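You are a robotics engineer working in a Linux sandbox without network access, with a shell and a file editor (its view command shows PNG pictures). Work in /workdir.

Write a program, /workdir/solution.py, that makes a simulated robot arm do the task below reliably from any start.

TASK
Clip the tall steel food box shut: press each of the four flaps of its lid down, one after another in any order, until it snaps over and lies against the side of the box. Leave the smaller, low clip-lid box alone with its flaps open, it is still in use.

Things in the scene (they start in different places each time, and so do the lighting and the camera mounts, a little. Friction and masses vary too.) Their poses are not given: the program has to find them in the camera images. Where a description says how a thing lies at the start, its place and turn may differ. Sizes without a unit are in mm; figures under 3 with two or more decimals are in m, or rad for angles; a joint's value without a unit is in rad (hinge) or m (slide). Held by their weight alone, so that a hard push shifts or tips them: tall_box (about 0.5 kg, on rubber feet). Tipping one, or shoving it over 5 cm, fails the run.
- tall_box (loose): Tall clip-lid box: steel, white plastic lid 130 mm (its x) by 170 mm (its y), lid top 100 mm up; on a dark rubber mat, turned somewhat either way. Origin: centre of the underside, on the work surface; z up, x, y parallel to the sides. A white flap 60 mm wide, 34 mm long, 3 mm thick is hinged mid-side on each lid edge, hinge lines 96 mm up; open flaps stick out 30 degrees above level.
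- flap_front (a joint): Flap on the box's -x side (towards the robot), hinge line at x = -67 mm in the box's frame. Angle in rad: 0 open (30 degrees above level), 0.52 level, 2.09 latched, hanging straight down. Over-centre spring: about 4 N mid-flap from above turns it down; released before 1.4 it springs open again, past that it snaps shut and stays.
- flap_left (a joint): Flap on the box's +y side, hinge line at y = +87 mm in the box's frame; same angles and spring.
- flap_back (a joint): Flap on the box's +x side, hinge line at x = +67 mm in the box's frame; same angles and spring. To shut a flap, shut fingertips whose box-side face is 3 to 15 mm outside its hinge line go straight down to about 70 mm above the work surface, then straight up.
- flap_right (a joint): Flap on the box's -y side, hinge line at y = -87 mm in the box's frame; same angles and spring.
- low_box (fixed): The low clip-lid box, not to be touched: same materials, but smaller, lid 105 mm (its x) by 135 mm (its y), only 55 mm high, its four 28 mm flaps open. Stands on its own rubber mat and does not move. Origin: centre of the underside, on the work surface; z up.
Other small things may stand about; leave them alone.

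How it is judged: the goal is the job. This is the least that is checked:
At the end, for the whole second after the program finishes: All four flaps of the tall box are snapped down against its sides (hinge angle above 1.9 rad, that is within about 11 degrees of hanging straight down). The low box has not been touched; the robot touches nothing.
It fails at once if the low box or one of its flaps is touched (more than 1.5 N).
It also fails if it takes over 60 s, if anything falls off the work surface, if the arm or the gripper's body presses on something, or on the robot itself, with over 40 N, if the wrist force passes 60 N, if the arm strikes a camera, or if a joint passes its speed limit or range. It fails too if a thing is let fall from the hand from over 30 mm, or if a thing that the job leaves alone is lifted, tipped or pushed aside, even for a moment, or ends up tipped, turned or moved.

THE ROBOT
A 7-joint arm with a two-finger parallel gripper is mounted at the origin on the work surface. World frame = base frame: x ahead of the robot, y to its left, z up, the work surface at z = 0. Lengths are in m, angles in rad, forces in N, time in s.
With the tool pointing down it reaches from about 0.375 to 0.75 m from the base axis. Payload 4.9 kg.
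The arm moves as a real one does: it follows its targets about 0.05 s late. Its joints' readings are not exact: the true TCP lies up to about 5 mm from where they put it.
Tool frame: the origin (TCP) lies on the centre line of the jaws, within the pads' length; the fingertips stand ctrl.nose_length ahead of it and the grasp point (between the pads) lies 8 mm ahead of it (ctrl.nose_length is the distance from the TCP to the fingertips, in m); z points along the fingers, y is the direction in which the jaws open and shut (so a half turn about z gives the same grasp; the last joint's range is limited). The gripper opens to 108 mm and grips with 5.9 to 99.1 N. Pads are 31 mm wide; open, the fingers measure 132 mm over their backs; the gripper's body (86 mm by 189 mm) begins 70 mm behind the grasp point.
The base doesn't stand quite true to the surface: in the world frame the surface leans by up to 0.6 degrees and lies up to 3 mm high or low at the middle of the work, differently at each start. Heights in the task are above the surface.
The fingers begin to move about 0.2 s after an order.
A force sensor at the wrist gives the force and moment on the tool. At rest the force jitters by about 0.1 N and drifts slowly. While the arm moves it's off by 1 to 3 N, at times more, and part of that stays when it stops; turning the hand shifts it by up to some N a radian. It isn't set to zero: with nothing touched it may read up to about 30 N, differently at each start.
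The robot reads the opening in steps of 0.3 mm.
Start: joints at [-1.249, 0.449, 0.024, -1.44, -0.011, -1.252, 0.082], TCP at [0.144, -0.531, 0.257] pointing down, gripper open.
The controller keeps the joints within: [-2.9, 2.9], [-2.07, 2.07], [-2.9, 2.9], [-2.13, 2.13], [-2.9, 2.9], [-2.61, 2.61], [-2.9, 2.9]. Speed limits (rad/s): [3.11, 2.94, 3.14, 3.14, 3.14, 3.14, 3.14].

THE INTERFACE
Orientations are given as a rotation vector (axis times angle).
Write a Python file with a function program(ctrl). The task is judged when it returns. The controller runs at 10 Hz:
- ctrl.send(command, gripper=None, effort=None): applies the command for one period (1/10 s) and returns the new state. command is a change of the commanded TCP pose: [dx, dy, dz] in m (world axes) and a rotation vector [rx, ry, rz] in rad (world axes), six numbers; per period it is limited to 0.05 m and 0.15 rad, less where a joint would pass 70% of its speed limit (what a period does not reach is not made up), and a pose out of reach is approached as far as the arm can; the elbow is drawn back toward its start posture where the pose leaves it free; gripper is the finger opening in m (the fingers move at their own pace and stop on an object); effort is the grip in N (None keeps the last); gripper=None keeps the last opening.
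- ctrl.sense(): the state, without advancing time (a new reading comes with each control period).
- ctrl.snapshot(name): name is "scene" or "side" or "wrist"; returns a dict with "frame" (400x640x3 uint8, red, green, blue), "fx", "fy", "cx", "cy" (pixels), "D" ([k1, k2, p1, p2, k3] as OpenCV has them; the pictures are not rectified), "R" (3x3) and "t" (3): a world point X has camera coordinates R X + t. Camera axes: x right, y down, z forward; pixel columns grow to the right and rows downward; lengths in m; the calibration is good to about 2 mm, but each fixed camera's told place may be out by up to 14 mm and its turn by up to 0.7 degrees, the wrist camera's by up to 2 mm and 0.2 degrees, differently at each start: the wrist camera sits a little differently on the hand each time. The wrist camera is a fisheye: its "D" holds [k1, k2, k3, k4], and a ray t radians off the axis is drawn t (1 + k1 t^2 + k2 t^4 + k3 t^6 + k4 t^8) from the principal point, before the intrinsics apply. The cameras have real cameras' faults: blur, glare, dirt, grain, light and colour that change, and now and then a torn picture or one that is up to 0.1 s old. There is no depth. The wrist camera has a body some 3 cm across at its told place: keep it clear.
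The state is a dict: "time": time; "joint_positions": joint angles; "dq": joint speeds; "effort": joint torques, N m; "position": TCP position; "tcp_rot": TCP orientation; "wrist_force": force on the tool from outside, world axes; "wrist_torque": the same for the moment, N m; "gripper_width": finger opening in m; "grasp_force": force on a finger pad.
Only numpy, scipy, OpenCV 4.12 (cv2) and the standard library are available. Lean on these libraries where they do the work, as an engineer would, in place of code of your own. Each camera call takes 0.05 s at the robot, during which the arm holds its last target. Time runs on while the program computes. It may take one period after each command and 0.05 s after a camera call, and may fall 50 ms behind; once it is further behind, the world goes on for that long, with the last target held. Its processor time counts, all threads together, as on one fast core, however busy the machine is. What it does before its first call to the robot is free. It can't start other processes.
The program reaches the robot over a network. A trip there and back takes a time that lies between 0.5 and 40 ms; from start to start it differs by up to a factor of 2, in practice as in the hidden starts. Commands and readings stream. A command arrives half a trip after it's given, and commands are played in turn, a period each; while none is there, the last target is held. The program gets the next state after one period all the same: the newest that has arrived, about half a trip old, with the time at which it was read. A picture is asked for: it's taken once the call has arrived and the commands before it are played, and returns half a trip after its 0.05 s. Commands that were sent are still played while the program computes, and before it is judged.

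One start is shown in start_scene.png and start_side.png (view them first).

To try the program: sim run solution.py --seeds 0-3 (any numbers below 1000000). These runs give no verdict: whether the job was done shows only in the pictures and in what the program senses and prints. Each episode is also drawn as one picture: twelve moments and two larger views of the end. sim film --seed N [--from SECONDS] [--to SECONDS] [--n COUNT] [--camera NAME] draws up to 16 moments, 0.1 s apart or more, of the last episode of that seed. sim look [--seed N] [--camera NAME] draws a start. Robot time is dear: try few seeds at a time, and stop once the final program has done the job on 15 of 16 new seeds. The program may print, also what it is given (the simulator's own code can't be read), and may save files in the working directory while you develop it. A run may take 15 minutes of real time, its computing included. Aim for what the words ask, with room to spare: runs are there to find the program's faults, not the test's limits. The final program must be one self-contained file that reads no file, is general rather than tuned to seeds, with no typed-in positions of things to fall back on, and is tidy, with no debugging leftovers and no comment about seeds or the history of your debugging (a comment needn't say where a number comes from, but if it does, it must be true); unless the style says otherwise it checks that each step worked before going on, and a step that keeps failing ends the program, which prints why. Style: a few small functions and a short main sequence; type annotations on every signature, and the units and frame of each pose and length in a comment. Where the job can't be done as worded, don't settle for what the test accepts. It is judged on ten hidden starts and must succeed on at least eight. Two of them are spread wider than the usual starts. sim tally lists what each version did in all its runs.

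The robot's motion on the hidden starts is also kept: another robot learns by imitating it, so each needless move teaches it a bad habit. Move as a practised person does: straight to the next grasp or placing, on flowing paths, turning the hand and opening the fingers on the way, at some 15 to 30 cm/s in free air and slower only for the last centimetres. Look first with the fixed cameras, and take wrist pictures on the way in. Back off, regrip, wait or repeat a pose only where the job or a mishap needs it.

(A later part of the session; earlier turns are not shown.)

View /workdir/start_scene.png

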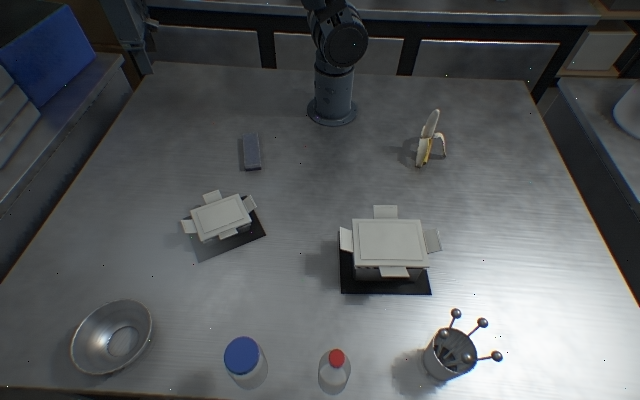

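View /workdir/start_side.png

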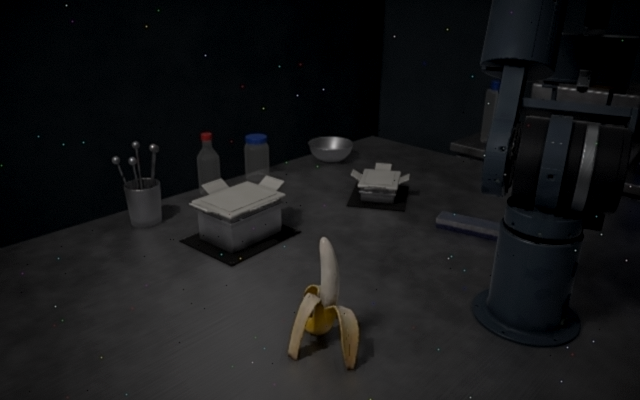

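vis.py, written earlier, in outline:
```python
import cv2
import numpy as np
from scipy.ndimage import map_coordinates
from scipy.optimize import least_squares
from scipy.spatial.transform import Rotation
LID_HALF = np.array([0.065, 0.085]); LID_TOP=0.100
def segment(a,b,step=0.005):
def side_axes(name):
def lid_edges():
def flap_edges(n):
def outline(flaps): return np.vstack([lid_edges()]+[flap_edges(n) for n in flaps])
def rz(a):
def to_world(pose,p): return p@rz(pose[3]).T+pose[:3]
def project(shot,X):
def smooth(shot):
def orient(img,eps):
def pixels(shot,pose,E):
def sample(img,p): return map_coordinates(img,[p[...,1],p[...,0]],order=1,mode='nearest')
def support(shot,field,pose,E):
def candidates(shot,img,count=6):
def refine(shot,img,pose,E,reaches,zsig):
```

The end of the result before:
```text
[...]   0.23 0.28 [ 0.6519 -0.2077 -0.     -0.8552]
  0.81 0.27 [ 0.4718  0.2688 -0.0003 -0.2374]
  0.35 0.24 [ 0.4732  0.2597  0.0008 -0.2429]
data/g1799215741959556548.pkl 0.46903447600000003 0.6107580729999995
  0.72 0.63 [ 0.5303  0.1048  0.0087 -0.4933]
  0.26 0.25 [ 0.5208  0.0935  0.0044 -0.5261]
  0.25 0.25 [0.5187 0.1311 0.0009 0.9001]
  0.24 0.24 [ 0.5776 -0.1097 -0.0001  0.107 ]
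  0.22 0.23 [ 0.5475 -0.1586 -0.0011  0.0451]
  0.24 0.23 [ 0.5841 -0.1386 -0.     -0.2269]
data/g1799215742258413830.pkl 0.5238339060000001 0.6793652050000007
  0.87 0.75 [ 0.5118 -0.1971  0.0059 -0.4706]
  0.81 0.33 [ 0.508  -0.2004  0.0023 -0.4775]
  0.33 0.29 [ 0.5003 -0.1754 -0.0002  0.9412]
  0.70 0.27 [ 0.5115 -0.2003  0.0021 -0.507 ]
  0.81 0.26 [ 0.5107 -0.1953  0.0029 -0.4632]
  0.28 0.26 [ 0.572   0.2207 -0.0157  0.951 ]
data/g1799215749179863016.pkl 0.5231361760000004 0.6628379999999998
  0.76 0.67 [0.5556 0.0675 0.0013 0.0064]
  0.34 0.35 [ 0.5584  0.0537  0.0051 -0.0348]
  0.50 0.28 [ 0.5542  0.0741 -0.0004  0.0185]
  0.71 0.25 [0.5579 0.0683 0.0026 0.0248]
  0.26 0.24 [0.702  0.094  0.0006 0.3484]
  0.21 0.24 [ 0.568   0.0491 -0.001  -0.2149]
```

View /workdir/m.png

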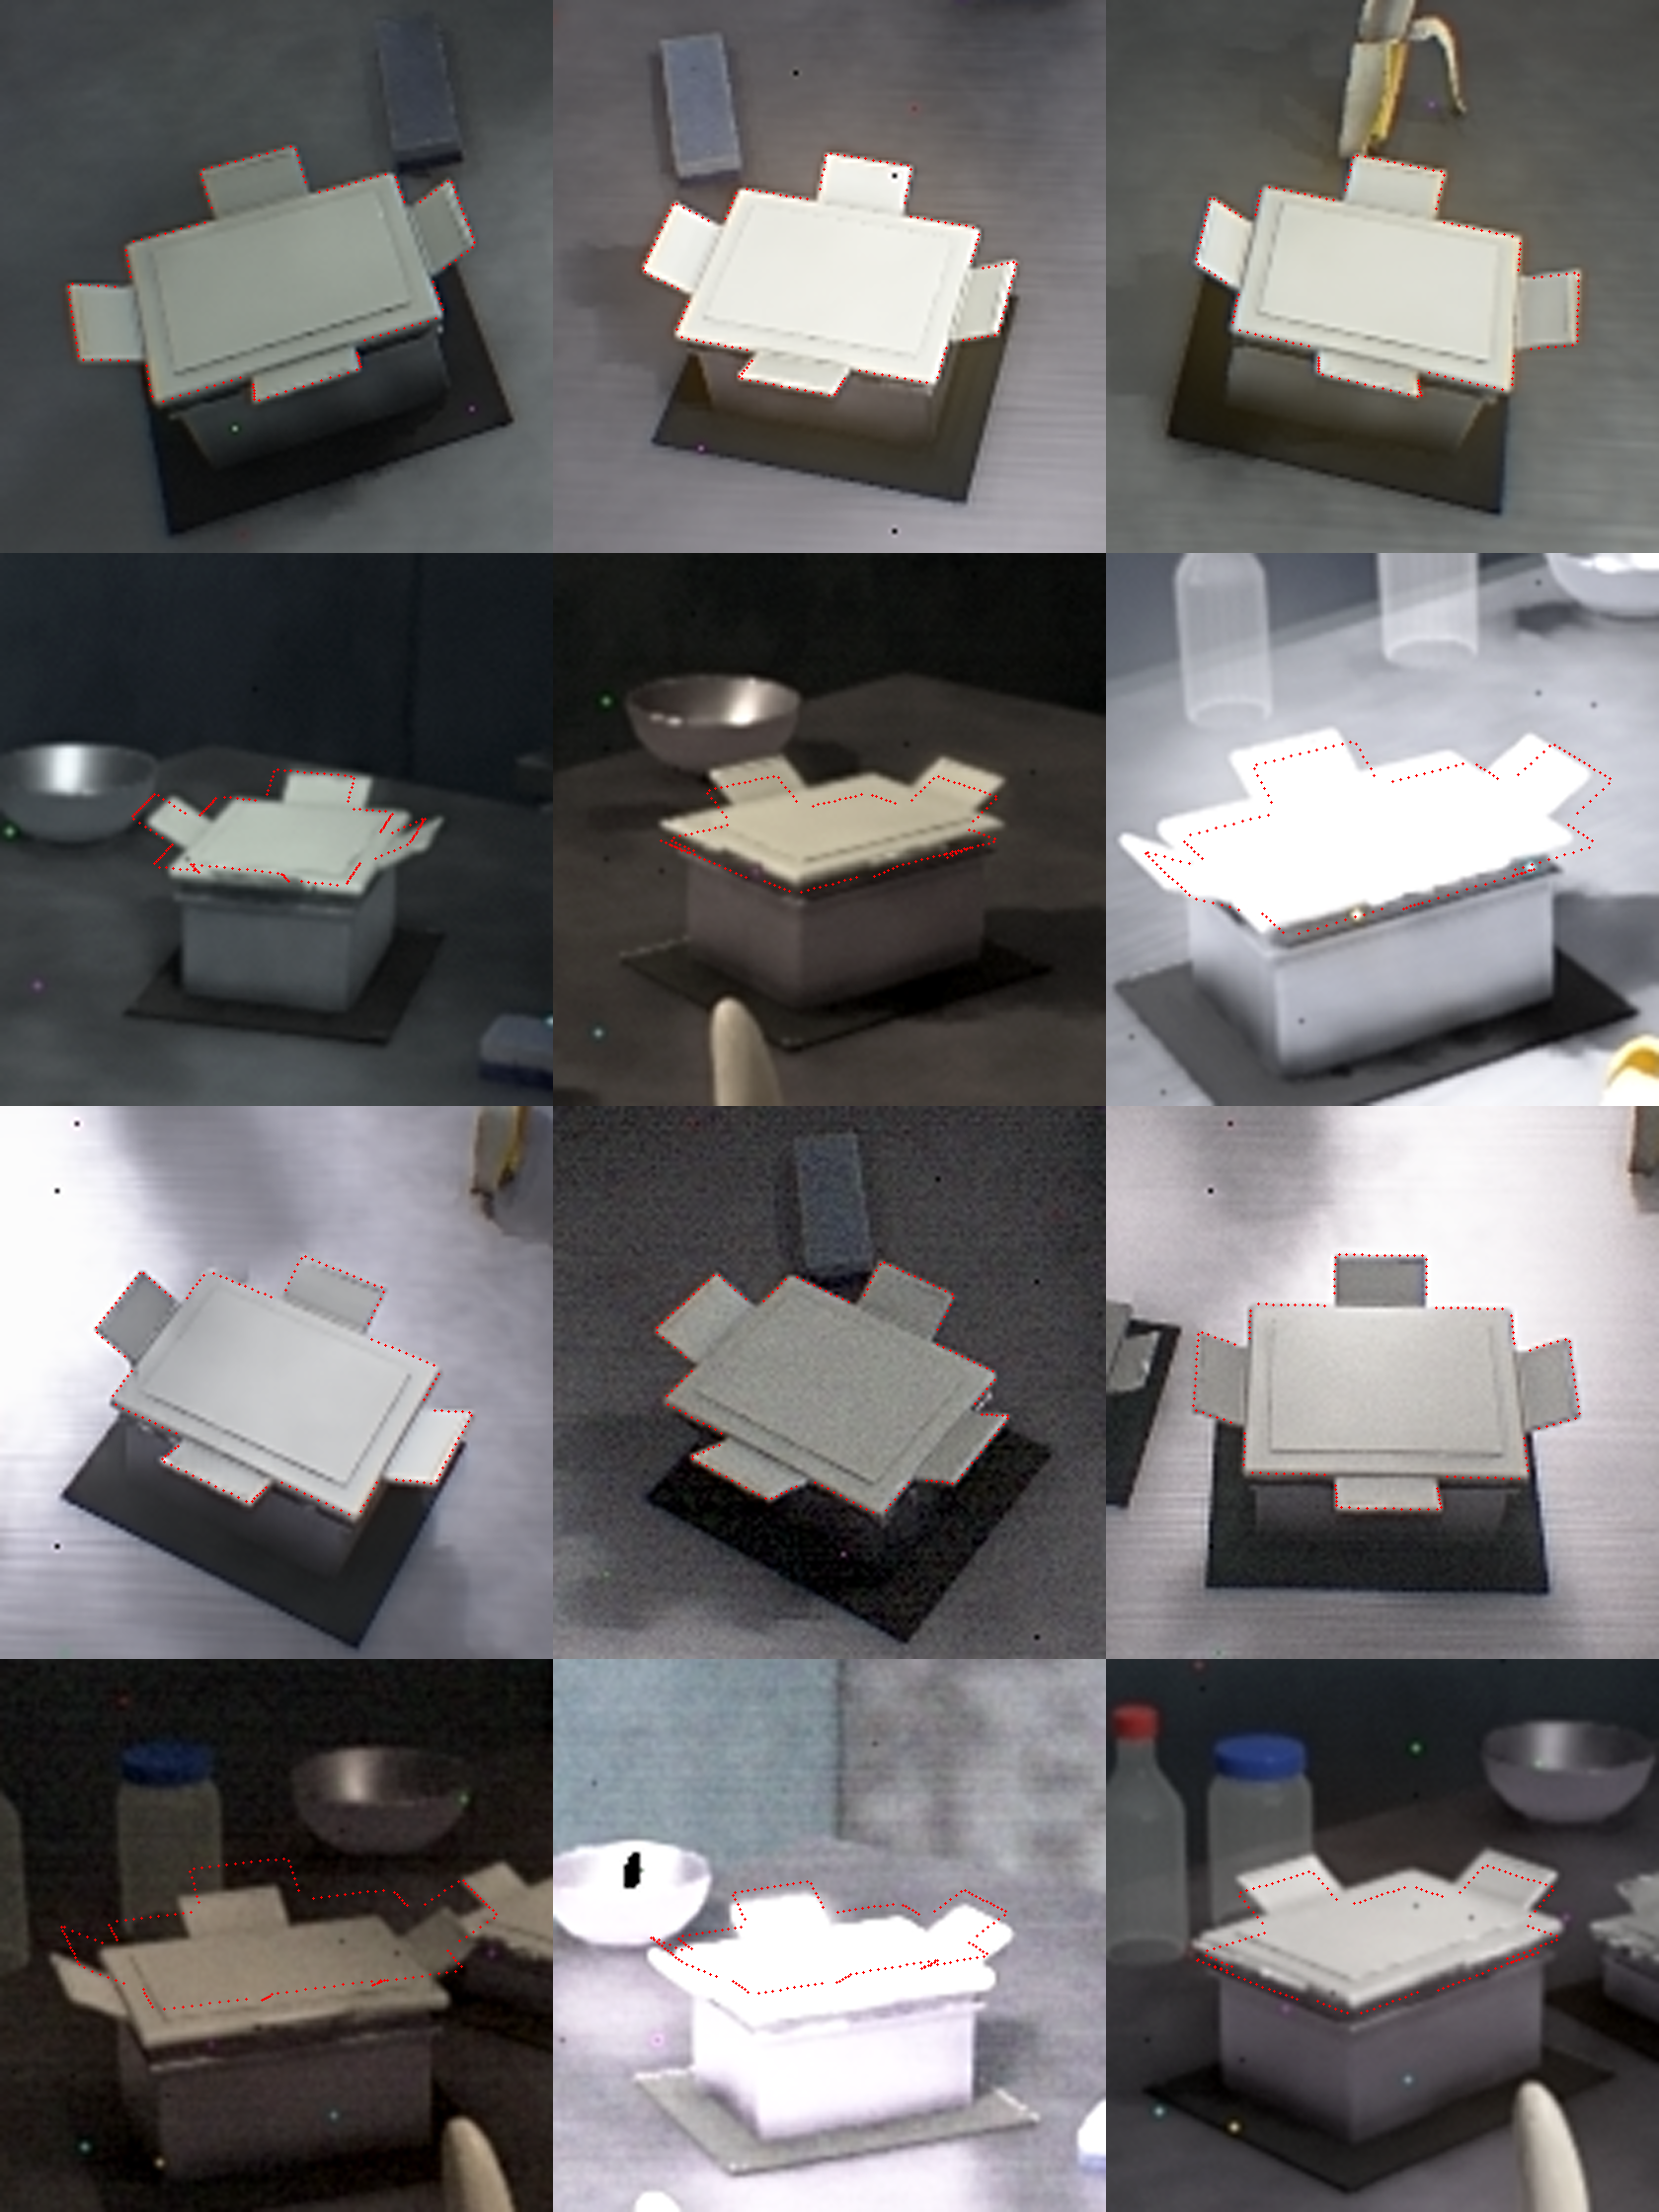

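```bash
cd /workdir; cat vis.py > probe.py; cat >> probe.py <<'E'
import pickle,time
def program(ctrl):
    sh=ctrl.snapshot('scene'); img=smooth(sh); pose=refine(sh,img,candidates(sh,img,1)[0][0],outline(FLAPS),(3,2),.001)
    s=ctrl.sense(); p=s['position'].copy(); R=Rotation.from_rotvec(s['tcp_rot'])
    goal=to_world(pose,np.array([-.067-.011-.0155,0,.145+.019])); Rg=Rotation.from_matrix(rz(pose[3])@np.diag([1,-1,-1]))
    rv=(Rg*R.inv()).as_rotvec(); pol=lambda q:np.array([np.hypot(q[0],q[1]),np.arctan2(q[1],q[0]),q[2]])
    a,b=pol(p),pol(goal); N=36; last=0; log=[]; shots=[]
    for i in range(1,N+6):
        u=min(1,i/N); f=u*u*(3-2*u); c=a+(b-a)*f; c[2]=a[2]+(b[2]-a[2])*f**3
        q=np.array([c[0]*np.cos(c[1]),c[0]*np.sin(c[1]),c[2]])
        s=ctrl.send(np.r_[q-p,rv*(f-last)],gripper=0.,effort=20); p=q; last=f; log.append((q,s))
        if i in(24,28,31,34,36,39,41): shots.append((ctrl.snapshot('wrist'),s,ctrl.sense(),q))
    pickle.dump(dict(pose=pose,log=log,shots=shots,side=ctrl.snapshot('side'),scene=ctrl.snapshot('scene')),open(f'/workdir/data/p{time.time_ns()}.pkl','wb'))
E
sim run probe.py --seeds 2-4
cat > t2.py <<'E'
from vis import *
import pickle,glob,time
np.set_printoptions(precision=4,suppress=True,linewidth=160)
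ims=[];full=[]
for f in sorted(glob.glob('data/p*')):
    d=pickle.load(open(f,'rb')); pose=d['pose']; print(f,pose)
    E=outline(FLAPS)
    for sh,s0,s1,q in d['shots'][::-1]:
        img=smooth(sh); t=time.process_time()
        pose=refine(sh,img,pose,E,(12,8,4,2,2),.02); T=Rotation.from_rotvec(s1['tcp_rot']).as_matrix()
        eye=-sh['R'].T@sh['t']
        print(pose,'%.2f'%support(sh,orient(img,2.),pose,E).mean(),T.T@(eye-s1['position']),s1['position']-q,'%.3f %.3f'%(s0['time'],s1['time']),'%.3f'%(time.process_time()-t),s1['gripper_width'])
        if sh is d['shots'][-1][0]: ims.append(draw(sh,pose,E,3,110))
    full.append(np.vstack([d['shots'][1][0]['frame'],d['shots'][-1][0]['frame'],d['side']['frame']])[...,::-1])
    print(np.array([l[1]['wrist_force'] for l in d['log']])[::3].T, d['log'][-1][1]['joint_positions'])
cv2.imwrite('m.png',np.hstack(ims));cv2.imwrite('m2.png',np.hstack(full))
E
python3 t2.py
```

View /workdir/m.png

View /workdir/m2.png

```text
seed 2: ran (6.07 s, 0.06 s of it while the program computed)
  peaks (forces smoothed over 0.04 s; joint_speed as a share of its limit): {'wrist_N': 5.25, 'joint_speed': 0.22}
seed 3: ran (6.07 s, 0.07 s of it while the program computed)
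  peaks (forces smoothed over 0.04 s; joint_speed as a share of its limit): {'wrist_N': 2.94, 'joint_speed': 0.12}
seed 4: ran (6.1 s, 0.09 s of it while the program computed)
  peaks (forces smoothed over 0.04 s; joint_speed as a share of its limit): {'wrist_N': 4.37, 'joint_speed': 0.19}
seed 2 drawn, picture: /workdir/pics/film_9_2.png
seed 3 drawn, picture: /workdir/pics/film_9_3.png
seed 4 drawn, picture: /workdir/pics/film_9_4.png
3 run
data/p1799215904087495325.pkl [ 0.5058 -0.1064 -0.0023 -0.1731]
[ 0.4977 -0.1094 -0.0049 -0.1858] 0.75 [ 0.0654  0.0201 -0.1706] [ 0.0001 -0.0003  0.    ] 4.600 4.658 0.076 0.000332
[ 0.4976 -0.1093 -0.0049 -0.1855] 0.75 [ 0.0653  0.0203 -0.1706] [-0.0002 -0.0003 -0.0001] 4.342 4.400 0.063 0.000332
[ 0.4976 -0.1092 -0.005  -0.1848] 0.75 [ 0.0656  0.0207 -0.1711] [-0.0004 -0.0003 -0.0001] 3.975 4.042 0.066 0.000332
[ 0.4976 -0.1089 -0.0051 -0.1845] 0.78 [ 0.0658  0.023  -0.172 ] [-0.0002  0.0002 -0.0002] 3.708 3.775 0.062 0.000332
[ 0.4975 -0.1087 -0.0051 -0.1819] 0.76 [ 0.0661  0.0255 -0.1731] [-0.0001  0.0005  0.0002] 3.350 3.408 0.058 0.000332
[ 0.498  -0.1083 -0.0054 -0.1832] 0.82 [ 0.0666  0.0276 -0.1733] [-0.0001 -0.0003  0.0006] 2.992 3.050 0.055 0.000332
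[ 0.4989 -0.1081 -0.0056 -0.1857] 0.72 [ 0.067   0.031  -0.1734] [0.0004 0.0018 0.0002] 2.525 2.592 0.063 0.000332
[[ 3.5475  3.4973  3.7975  3.9667  4.1594  4.4868  2.7498  3.9288  3.5328  2.9887  2.7818  2.5988  2.7508  2.3408]
 [-0.1942 -0.7177  0.4034 -0.1718 -0.2087 -0.6311  0.3078  0.2626 -2.6014  0.1682  0.1846  0.5176  0.2742  0.1489]
 [ 0.2475  0.4993 -0.6511 -0.6123  0.7569  1.1564  0.5456  0.2721  0.3511  0.3008 -0.3109  0.1184  0.2529  0.4126]] [-0.2227  0.2886  0.1255 -1.984  -0.0466 -0.871   0.1008]
data/p1799215905752463189.pkl [ 0.5288  0.105   0.0065 -0.4936]
[ 0.5378  0.1026 -0.0012 -0.5084] 0.85 [ 0.0653  0.0201 -0.1706] [ 0.0002 -0.0004  0.0005] 4.625 4.683 0.062 0.000332
[ 0.5376  0.1025 -0.0009 -0.5069] 0.85 [ 0.0654  0.0203 -0.1706] [ 0.     -0.0006  0.0004] 4.367 4.425 0.053 0.000332
[ 0.5379  0.1027 -0.0016 -0.5079] 0.86 [ 0.0661  0.0206 -0.171 ] [-0.0001 -0.0007  0.0004] 4.008 4.067 0.051 0.000332
[ 0.5376  0.103  -0.0017 -0.5069] 0.79 [ 0.0683  0.0229 -0.1719] [ 0.0002 -0.0003  0.0007] 3.750 3.808 0.056 0.000332
[ 0.5377  0.1036 -0.0019 -0.5055] 0.70 [ 0.0715  0.0263 -0.173 ] [0.0001 0.0004 0.0011] 3.383 3.450 0.057 0.000332
[ 0.538   0.1031  0.0001 -0.5077] 0.62 [ 0.0735  0.0292 -0.1732] [-0.0001  0.001   0.0014] 3.017 3.083 0.060 0.000332
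[ 0.5378  0.0995  0.0038 -0.5006] 0.37 [ 0.0746  0.0331 -0.1731] [0.0001 0.0029 0.0006] 2.550 2.617 0.061 0.000332
[[-10.2989 -10.8467 -10.0121  -9.6093  -8.1551  -8.1594  -8.7494  -7.4341  -8.0673  -8.7569  -7.0469  -8.0605  -8.1411  -7.7097]
 [ -0.9829  -0.9631  -0.2649  -1.1214  -1.4689  -2.7597  -1.2523  -1.7427  -5.0144  -1.5076  -0.8585  -1.2896  -2.2543  -1.8024]
 [ -2.7341  -3.6635  -3.0243  -2.2599  -3.5135  -3.0964  -2.3807  -3.4088  -2.1749  -3.1644  -2.9873  -2.7551  -2.7413  -3.0301]] [ 0.2743  0.3527  0.1732 -1.853  -0.0746 -0.9411  0.9746]
data/p1799215905756414682.pkl [ 0.4747  0.2683  0.     -0.2213]
[ 0.4742  0.2564 -0.0022 -0.2397] 0.84 [ 0.0653  0.0201 -0.1706] [ 0.0002 -0.0005  0.0005] 4.592 4.650 0.057 0.000332
[ 0.4744  0.2564 -0.0027 -0.2398] 0.83 [ 0.0655  0.0203 -0.1706] [ 0.0002 -0.0007  0.0004] 4.333 4.392 0.052 0.000332
[ 0.4742  0.2565 -0.0022 -0.2378] 0.82 [ 0.0663  0.0207 -0.1712] [ 0.0001 -0.0011  0.0004] 3.975 4.033 0.052 0.000332
[ 0.4739  0.2571 -0.0033 -0.234 ] 0.78 [ 0.0688  0.0233 -0.1719] [ 0.0008 -0.0007  0.0011] 3.717 3.775 0.055 0.000332
[ 0.4735  0.2574 -0.004  -0.2298] 0.70 [ 0.073   0.0276 -0.1732] [-0.0005  0.001   0.0012] 3.350 3.417 0.055 0.000332
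[ 0.4735  0.2573 -0.003  -0.2275] 0.48 [ 0.0753  0.0311 -0.1737] [-0.0009  0.0019  0.0014] 2.983 3.050 0.052 0.000332
[ 0.4779  0.2596 -0.0016 -0.2671] 0.22 [ 0.0766  0.0359 -0.1733] [-0.0007  0.0034  0.0006] 2.517 2.583 0.055 0.000332
[[ -0.7423  -1.0142  -0.271    0.1373   0.8174   0.4346  -0.6839   0.5631   0.7081  -0.1082   0.2371  -0.9091  -0.4045  -0.1104]
 [ -2.9065  -3.9201  -3.3316  -3.5697  -4.1386  -3.3935  -1.8106  -2.2086  -6.2027  -1.8438  -2.0413  -2.0173  -1.8501  -1.1637]
 [-11.769  -12.5249 -10.9798 -11.5285 -14.1471 -13.0526 -12.0924 -12.1619 -11.093  -11.9908 -11.5618 -12.0396 -11.8127 -11.6545]] [ 0.5535  0.3691  0.23   -1.849  -0.1034 -0.9343  1.0514]
```

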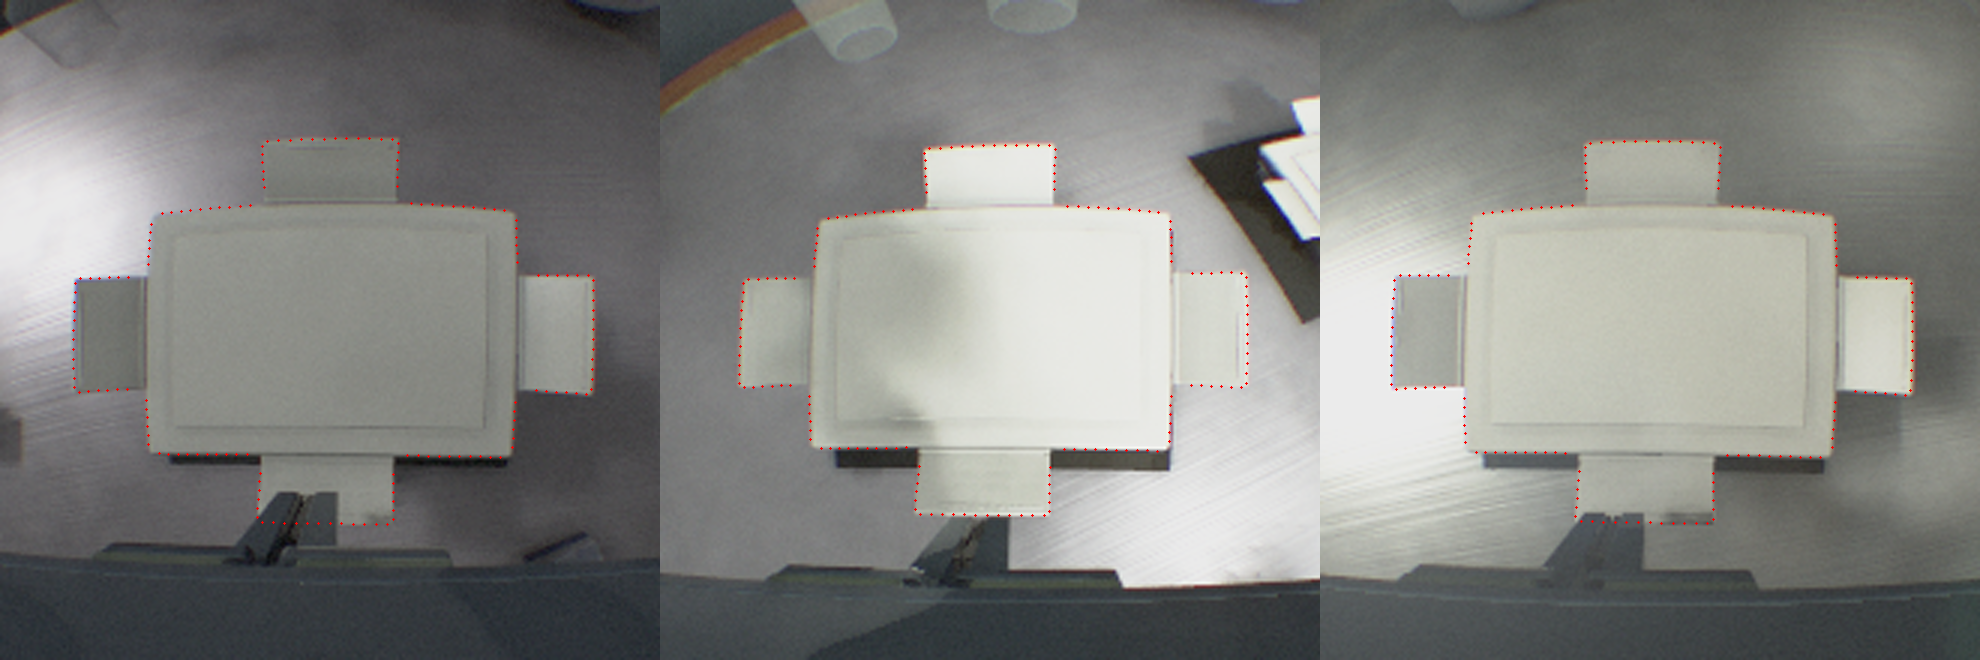

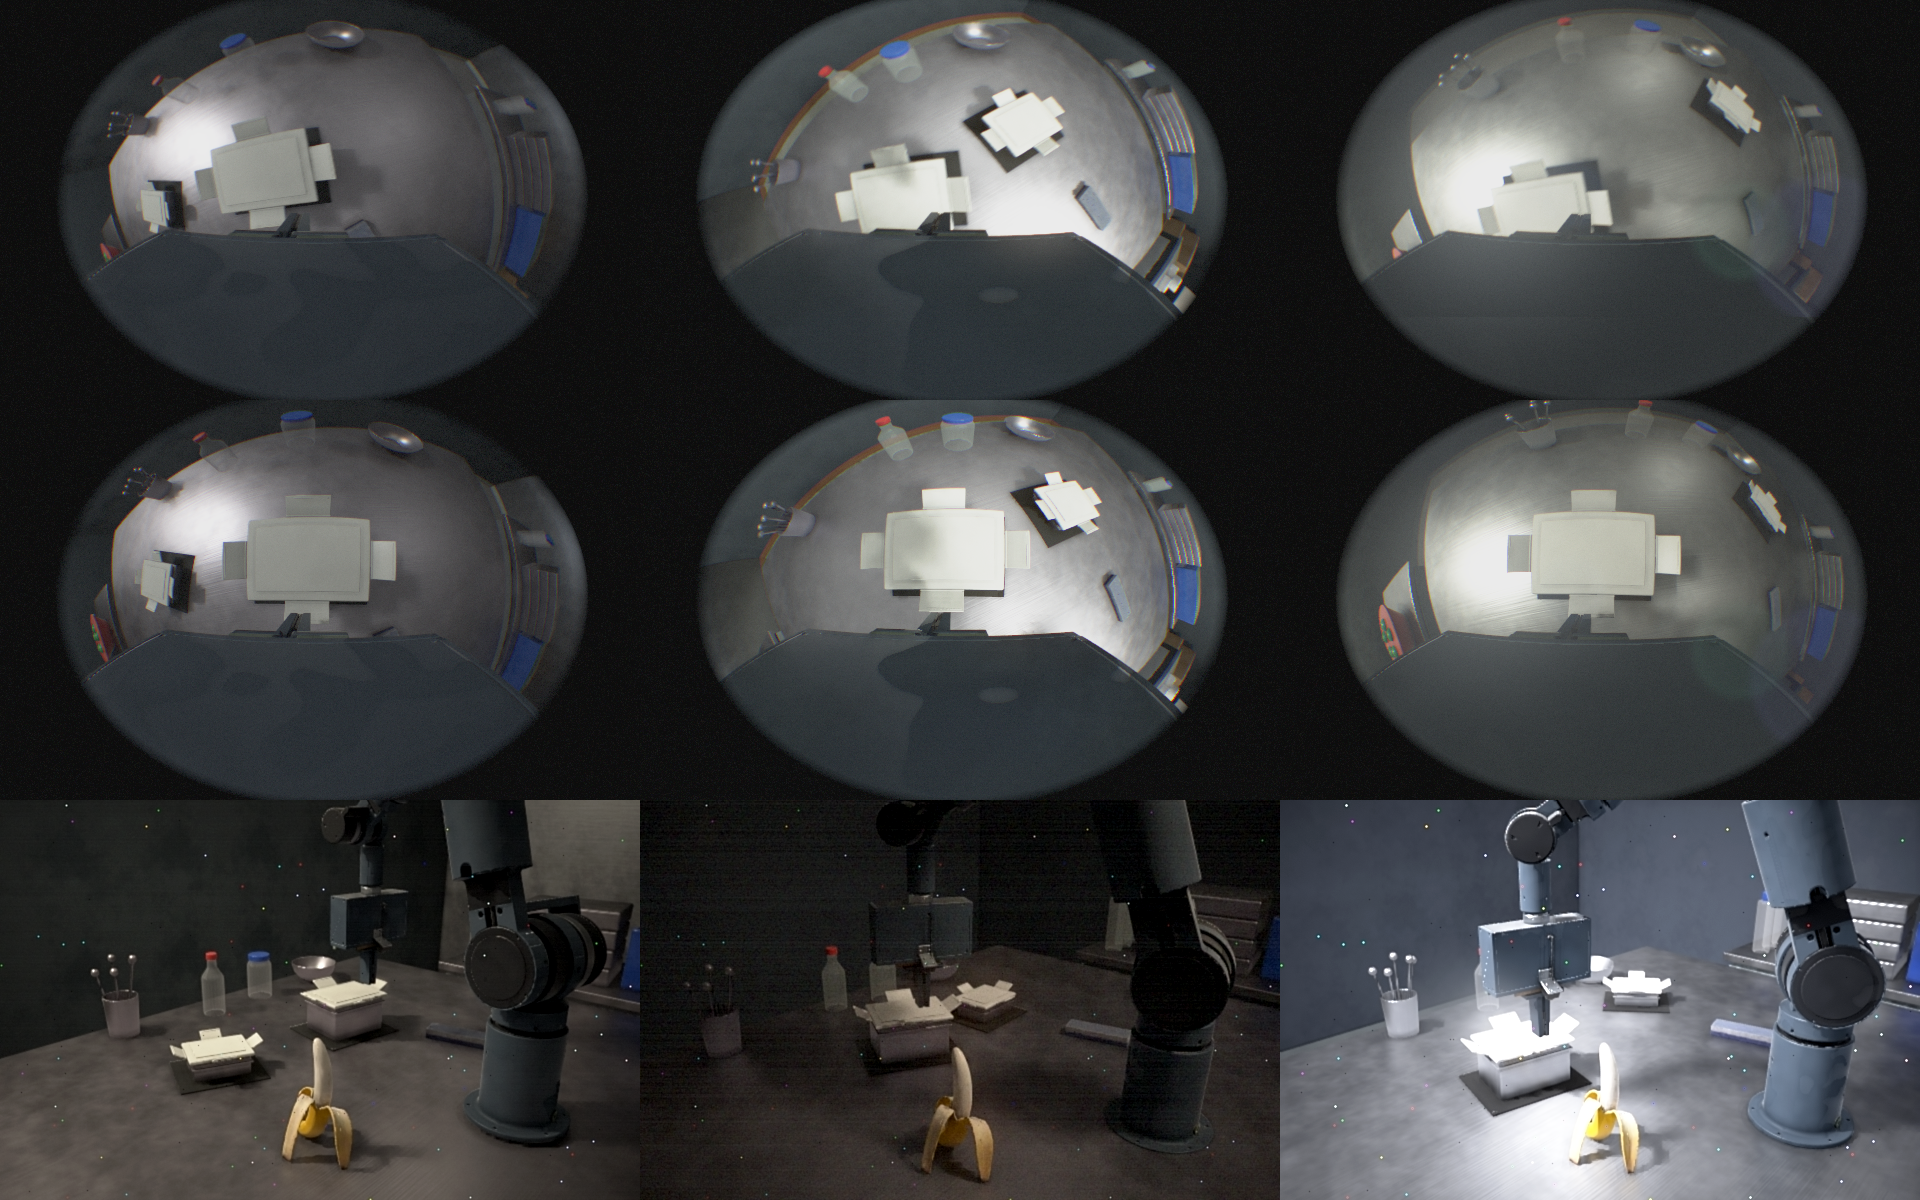

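```bash
cd /workdir; cat > t3.py <<'E'
from vis import *
import pickle,glob
ims=[];b=[]
for f in sorted(glob.glob('data/p*')):
    d=pickle.load(open(f,'rb'))
    sh,_,s,_=d['shots'][-1]; T=Rotation.from_rotvec(s['tcp_rot']).as_matrix()
    P=np.array([[x,y,z] for x in(.0155,) for y in(-.012,0,.012) for z in(.019,.009,-.001,-.011,-.021,-.031)])
    p=project(sh,P@T.T+s['position']); o=np.array([260,195]); sc=10
    im=cv2.resize(d['shots'][1][0]['frame'][195:250,260:325,::-1],None,fx=sc,fy=sc,interpolation=cv2.INTER_CUBIC)
    im=(255*(im/255.)**.6).astype(np.uint8)
    for q in p: cv2.circle(im,tuple(np.round((q-o+.5)*sc-.5).astype(int)),2,(0,0,255),-1)
    ims.append(im)
    c=project(d['side'],s['position'][None])[0].astype(int)
    im=cv2.resize(d['side']['frame'][c[1]-60:c[1]+20,c[0]-32:c[0]+33,::-1],None,fx=sc,fy=sc,interpolation=cv2.INTER_CUBIC)
    b.append((255*(im/255.)**.5).astype(np.uint8))
cv2.imwrite('m.png',np.vstack([np.hstack(ims),np.hstack(b)]))
E
python3 t3.py
```

View /workdir/m.png

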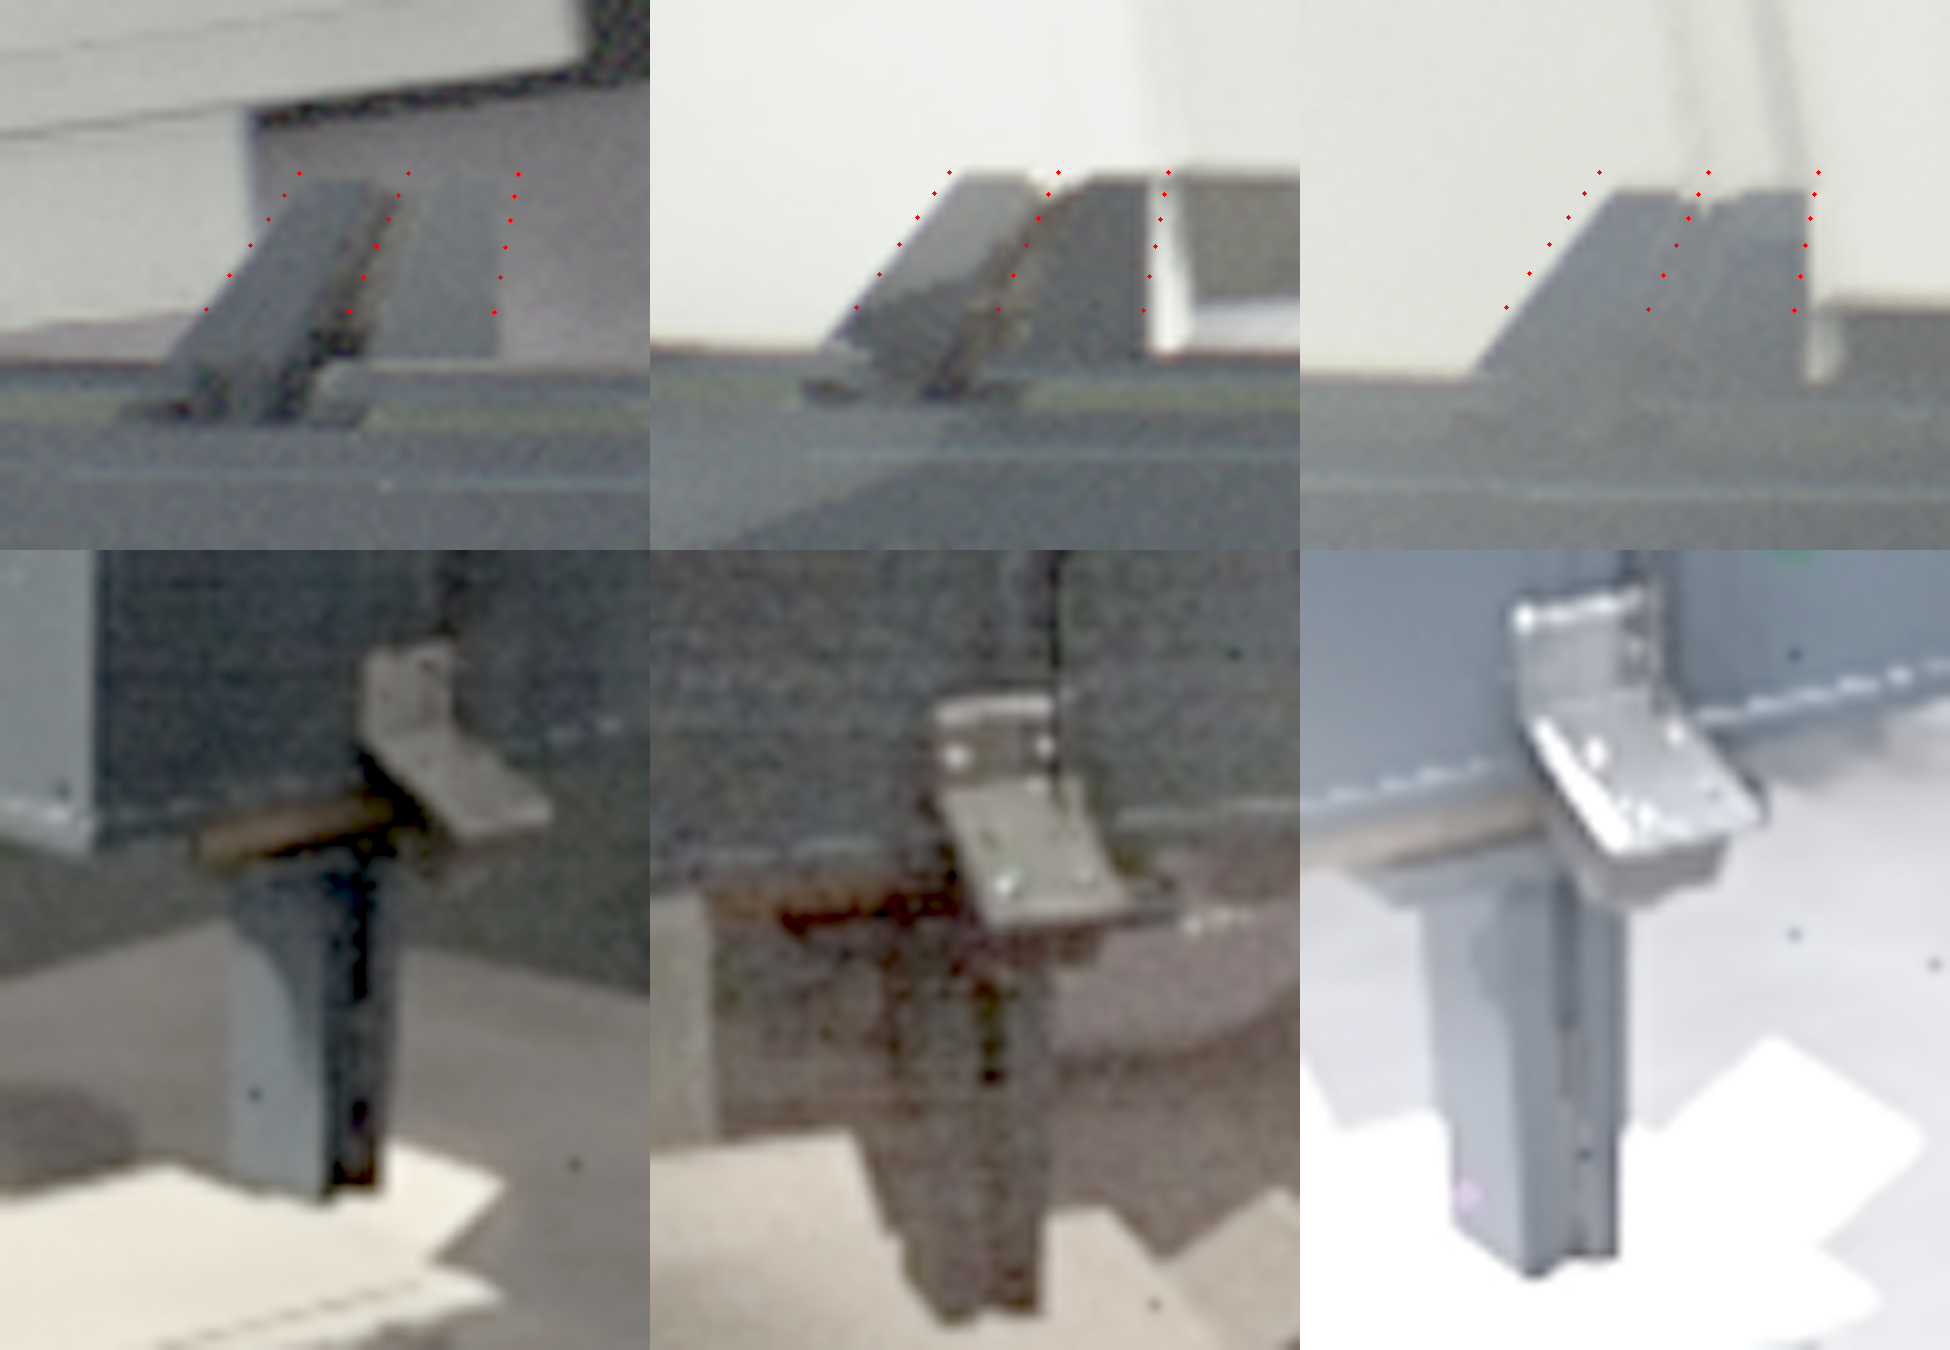

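```bash
cd /workdir; cat > t4.py <<'E'
from vis import *
import pickle,glob
np.set_printoptions(precision=3,suppress=True)
D=[pickle.load(open(f,'rb')) for f in sorted(glob.glob('data/g*'))]
def tri(a,pa,b,pb): return least_squares(lambda X:np.r_[project(a,X[None])[0]-pa,project(b,X[None])[0]-pb],[.3,.3,.1]).x
for i,pa,pb in((0,(424,98),(332,237)),(1,(435,97),(318,239)),(2,(439,97),(325,243)),(5,(425,100),(318,248))):
    print('banana tip',tri(D[i]['scene'][0],pa,D[i]['side'][0],pb))
print('bottle',tri(D[2]['scene'][0],(358,325),D[2]['side'][0],(205,148)),'spoon',tri(D[2]['scene'][0],(492,319),D[2]['side'][0],(133,160)))
ims=[]
for f in sorted(glob.glob('data/p*')):
    d=pickle.load(open(f,'rb')); s=d['shots'][-1][2]; T=Rotation.from_rotvec(s['tcp_rot']).as_matrix()
    P=np.array([[0,0,.019],[0,0,0]]+[[x,0,z] for x in(-.043,-.063,-.083,-.103) for z in(-.042,-.062,-.082)]+[[-.043,y,-.062] for y in(-.0945,.0945)])
    p=project(d['side'],P@T.T+s['position']); o=p[1].astype(int)-[70,90]; sc=5
    im=cv2.resize(d['side']['frame'][o[1]:o[1]+120,o[0]:o[0]+130,::-1],None,fx=sc,fy=sc,interpolation=cv2.INTER_CUBIC); im=(255*(im/255.)**.6).astype(np.uint8)
    for q in p: cv2.circle(im,tuple(np.round((q-o+.5)*sc-.5).astype(int)),3,(0,0,255),-1)
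    ims.append(im)
cv2.imwrite('m.png',np.hstack(ims))
E
python3 t4.py; for s in $(seq 10 33); do sim look --seed $s; done | sed 's/picture: //' > looks.txt; python3 -c "
import cv2,numpy as np
I=[cv2.imread(f.strip())[60:400,60:580] for f in open('looks.txt')]
cv2.imwrite('m2.png',np.vstack([np.hstack(I[i:i+4]) for i in range(0,24,4)]))"
```

View /workdir/m.png

View /workdir/m2.png

```text
banana tip [0.219 0.294 0.178]
banana tip [0.226 0.294 0.18 ]
banana tip [0.226 0.307 0.187]
banana tip [0.224 0.295 0.191]
bottle [0.862 0.079 0.176] spoon [0.84  0.299 0.196]
```

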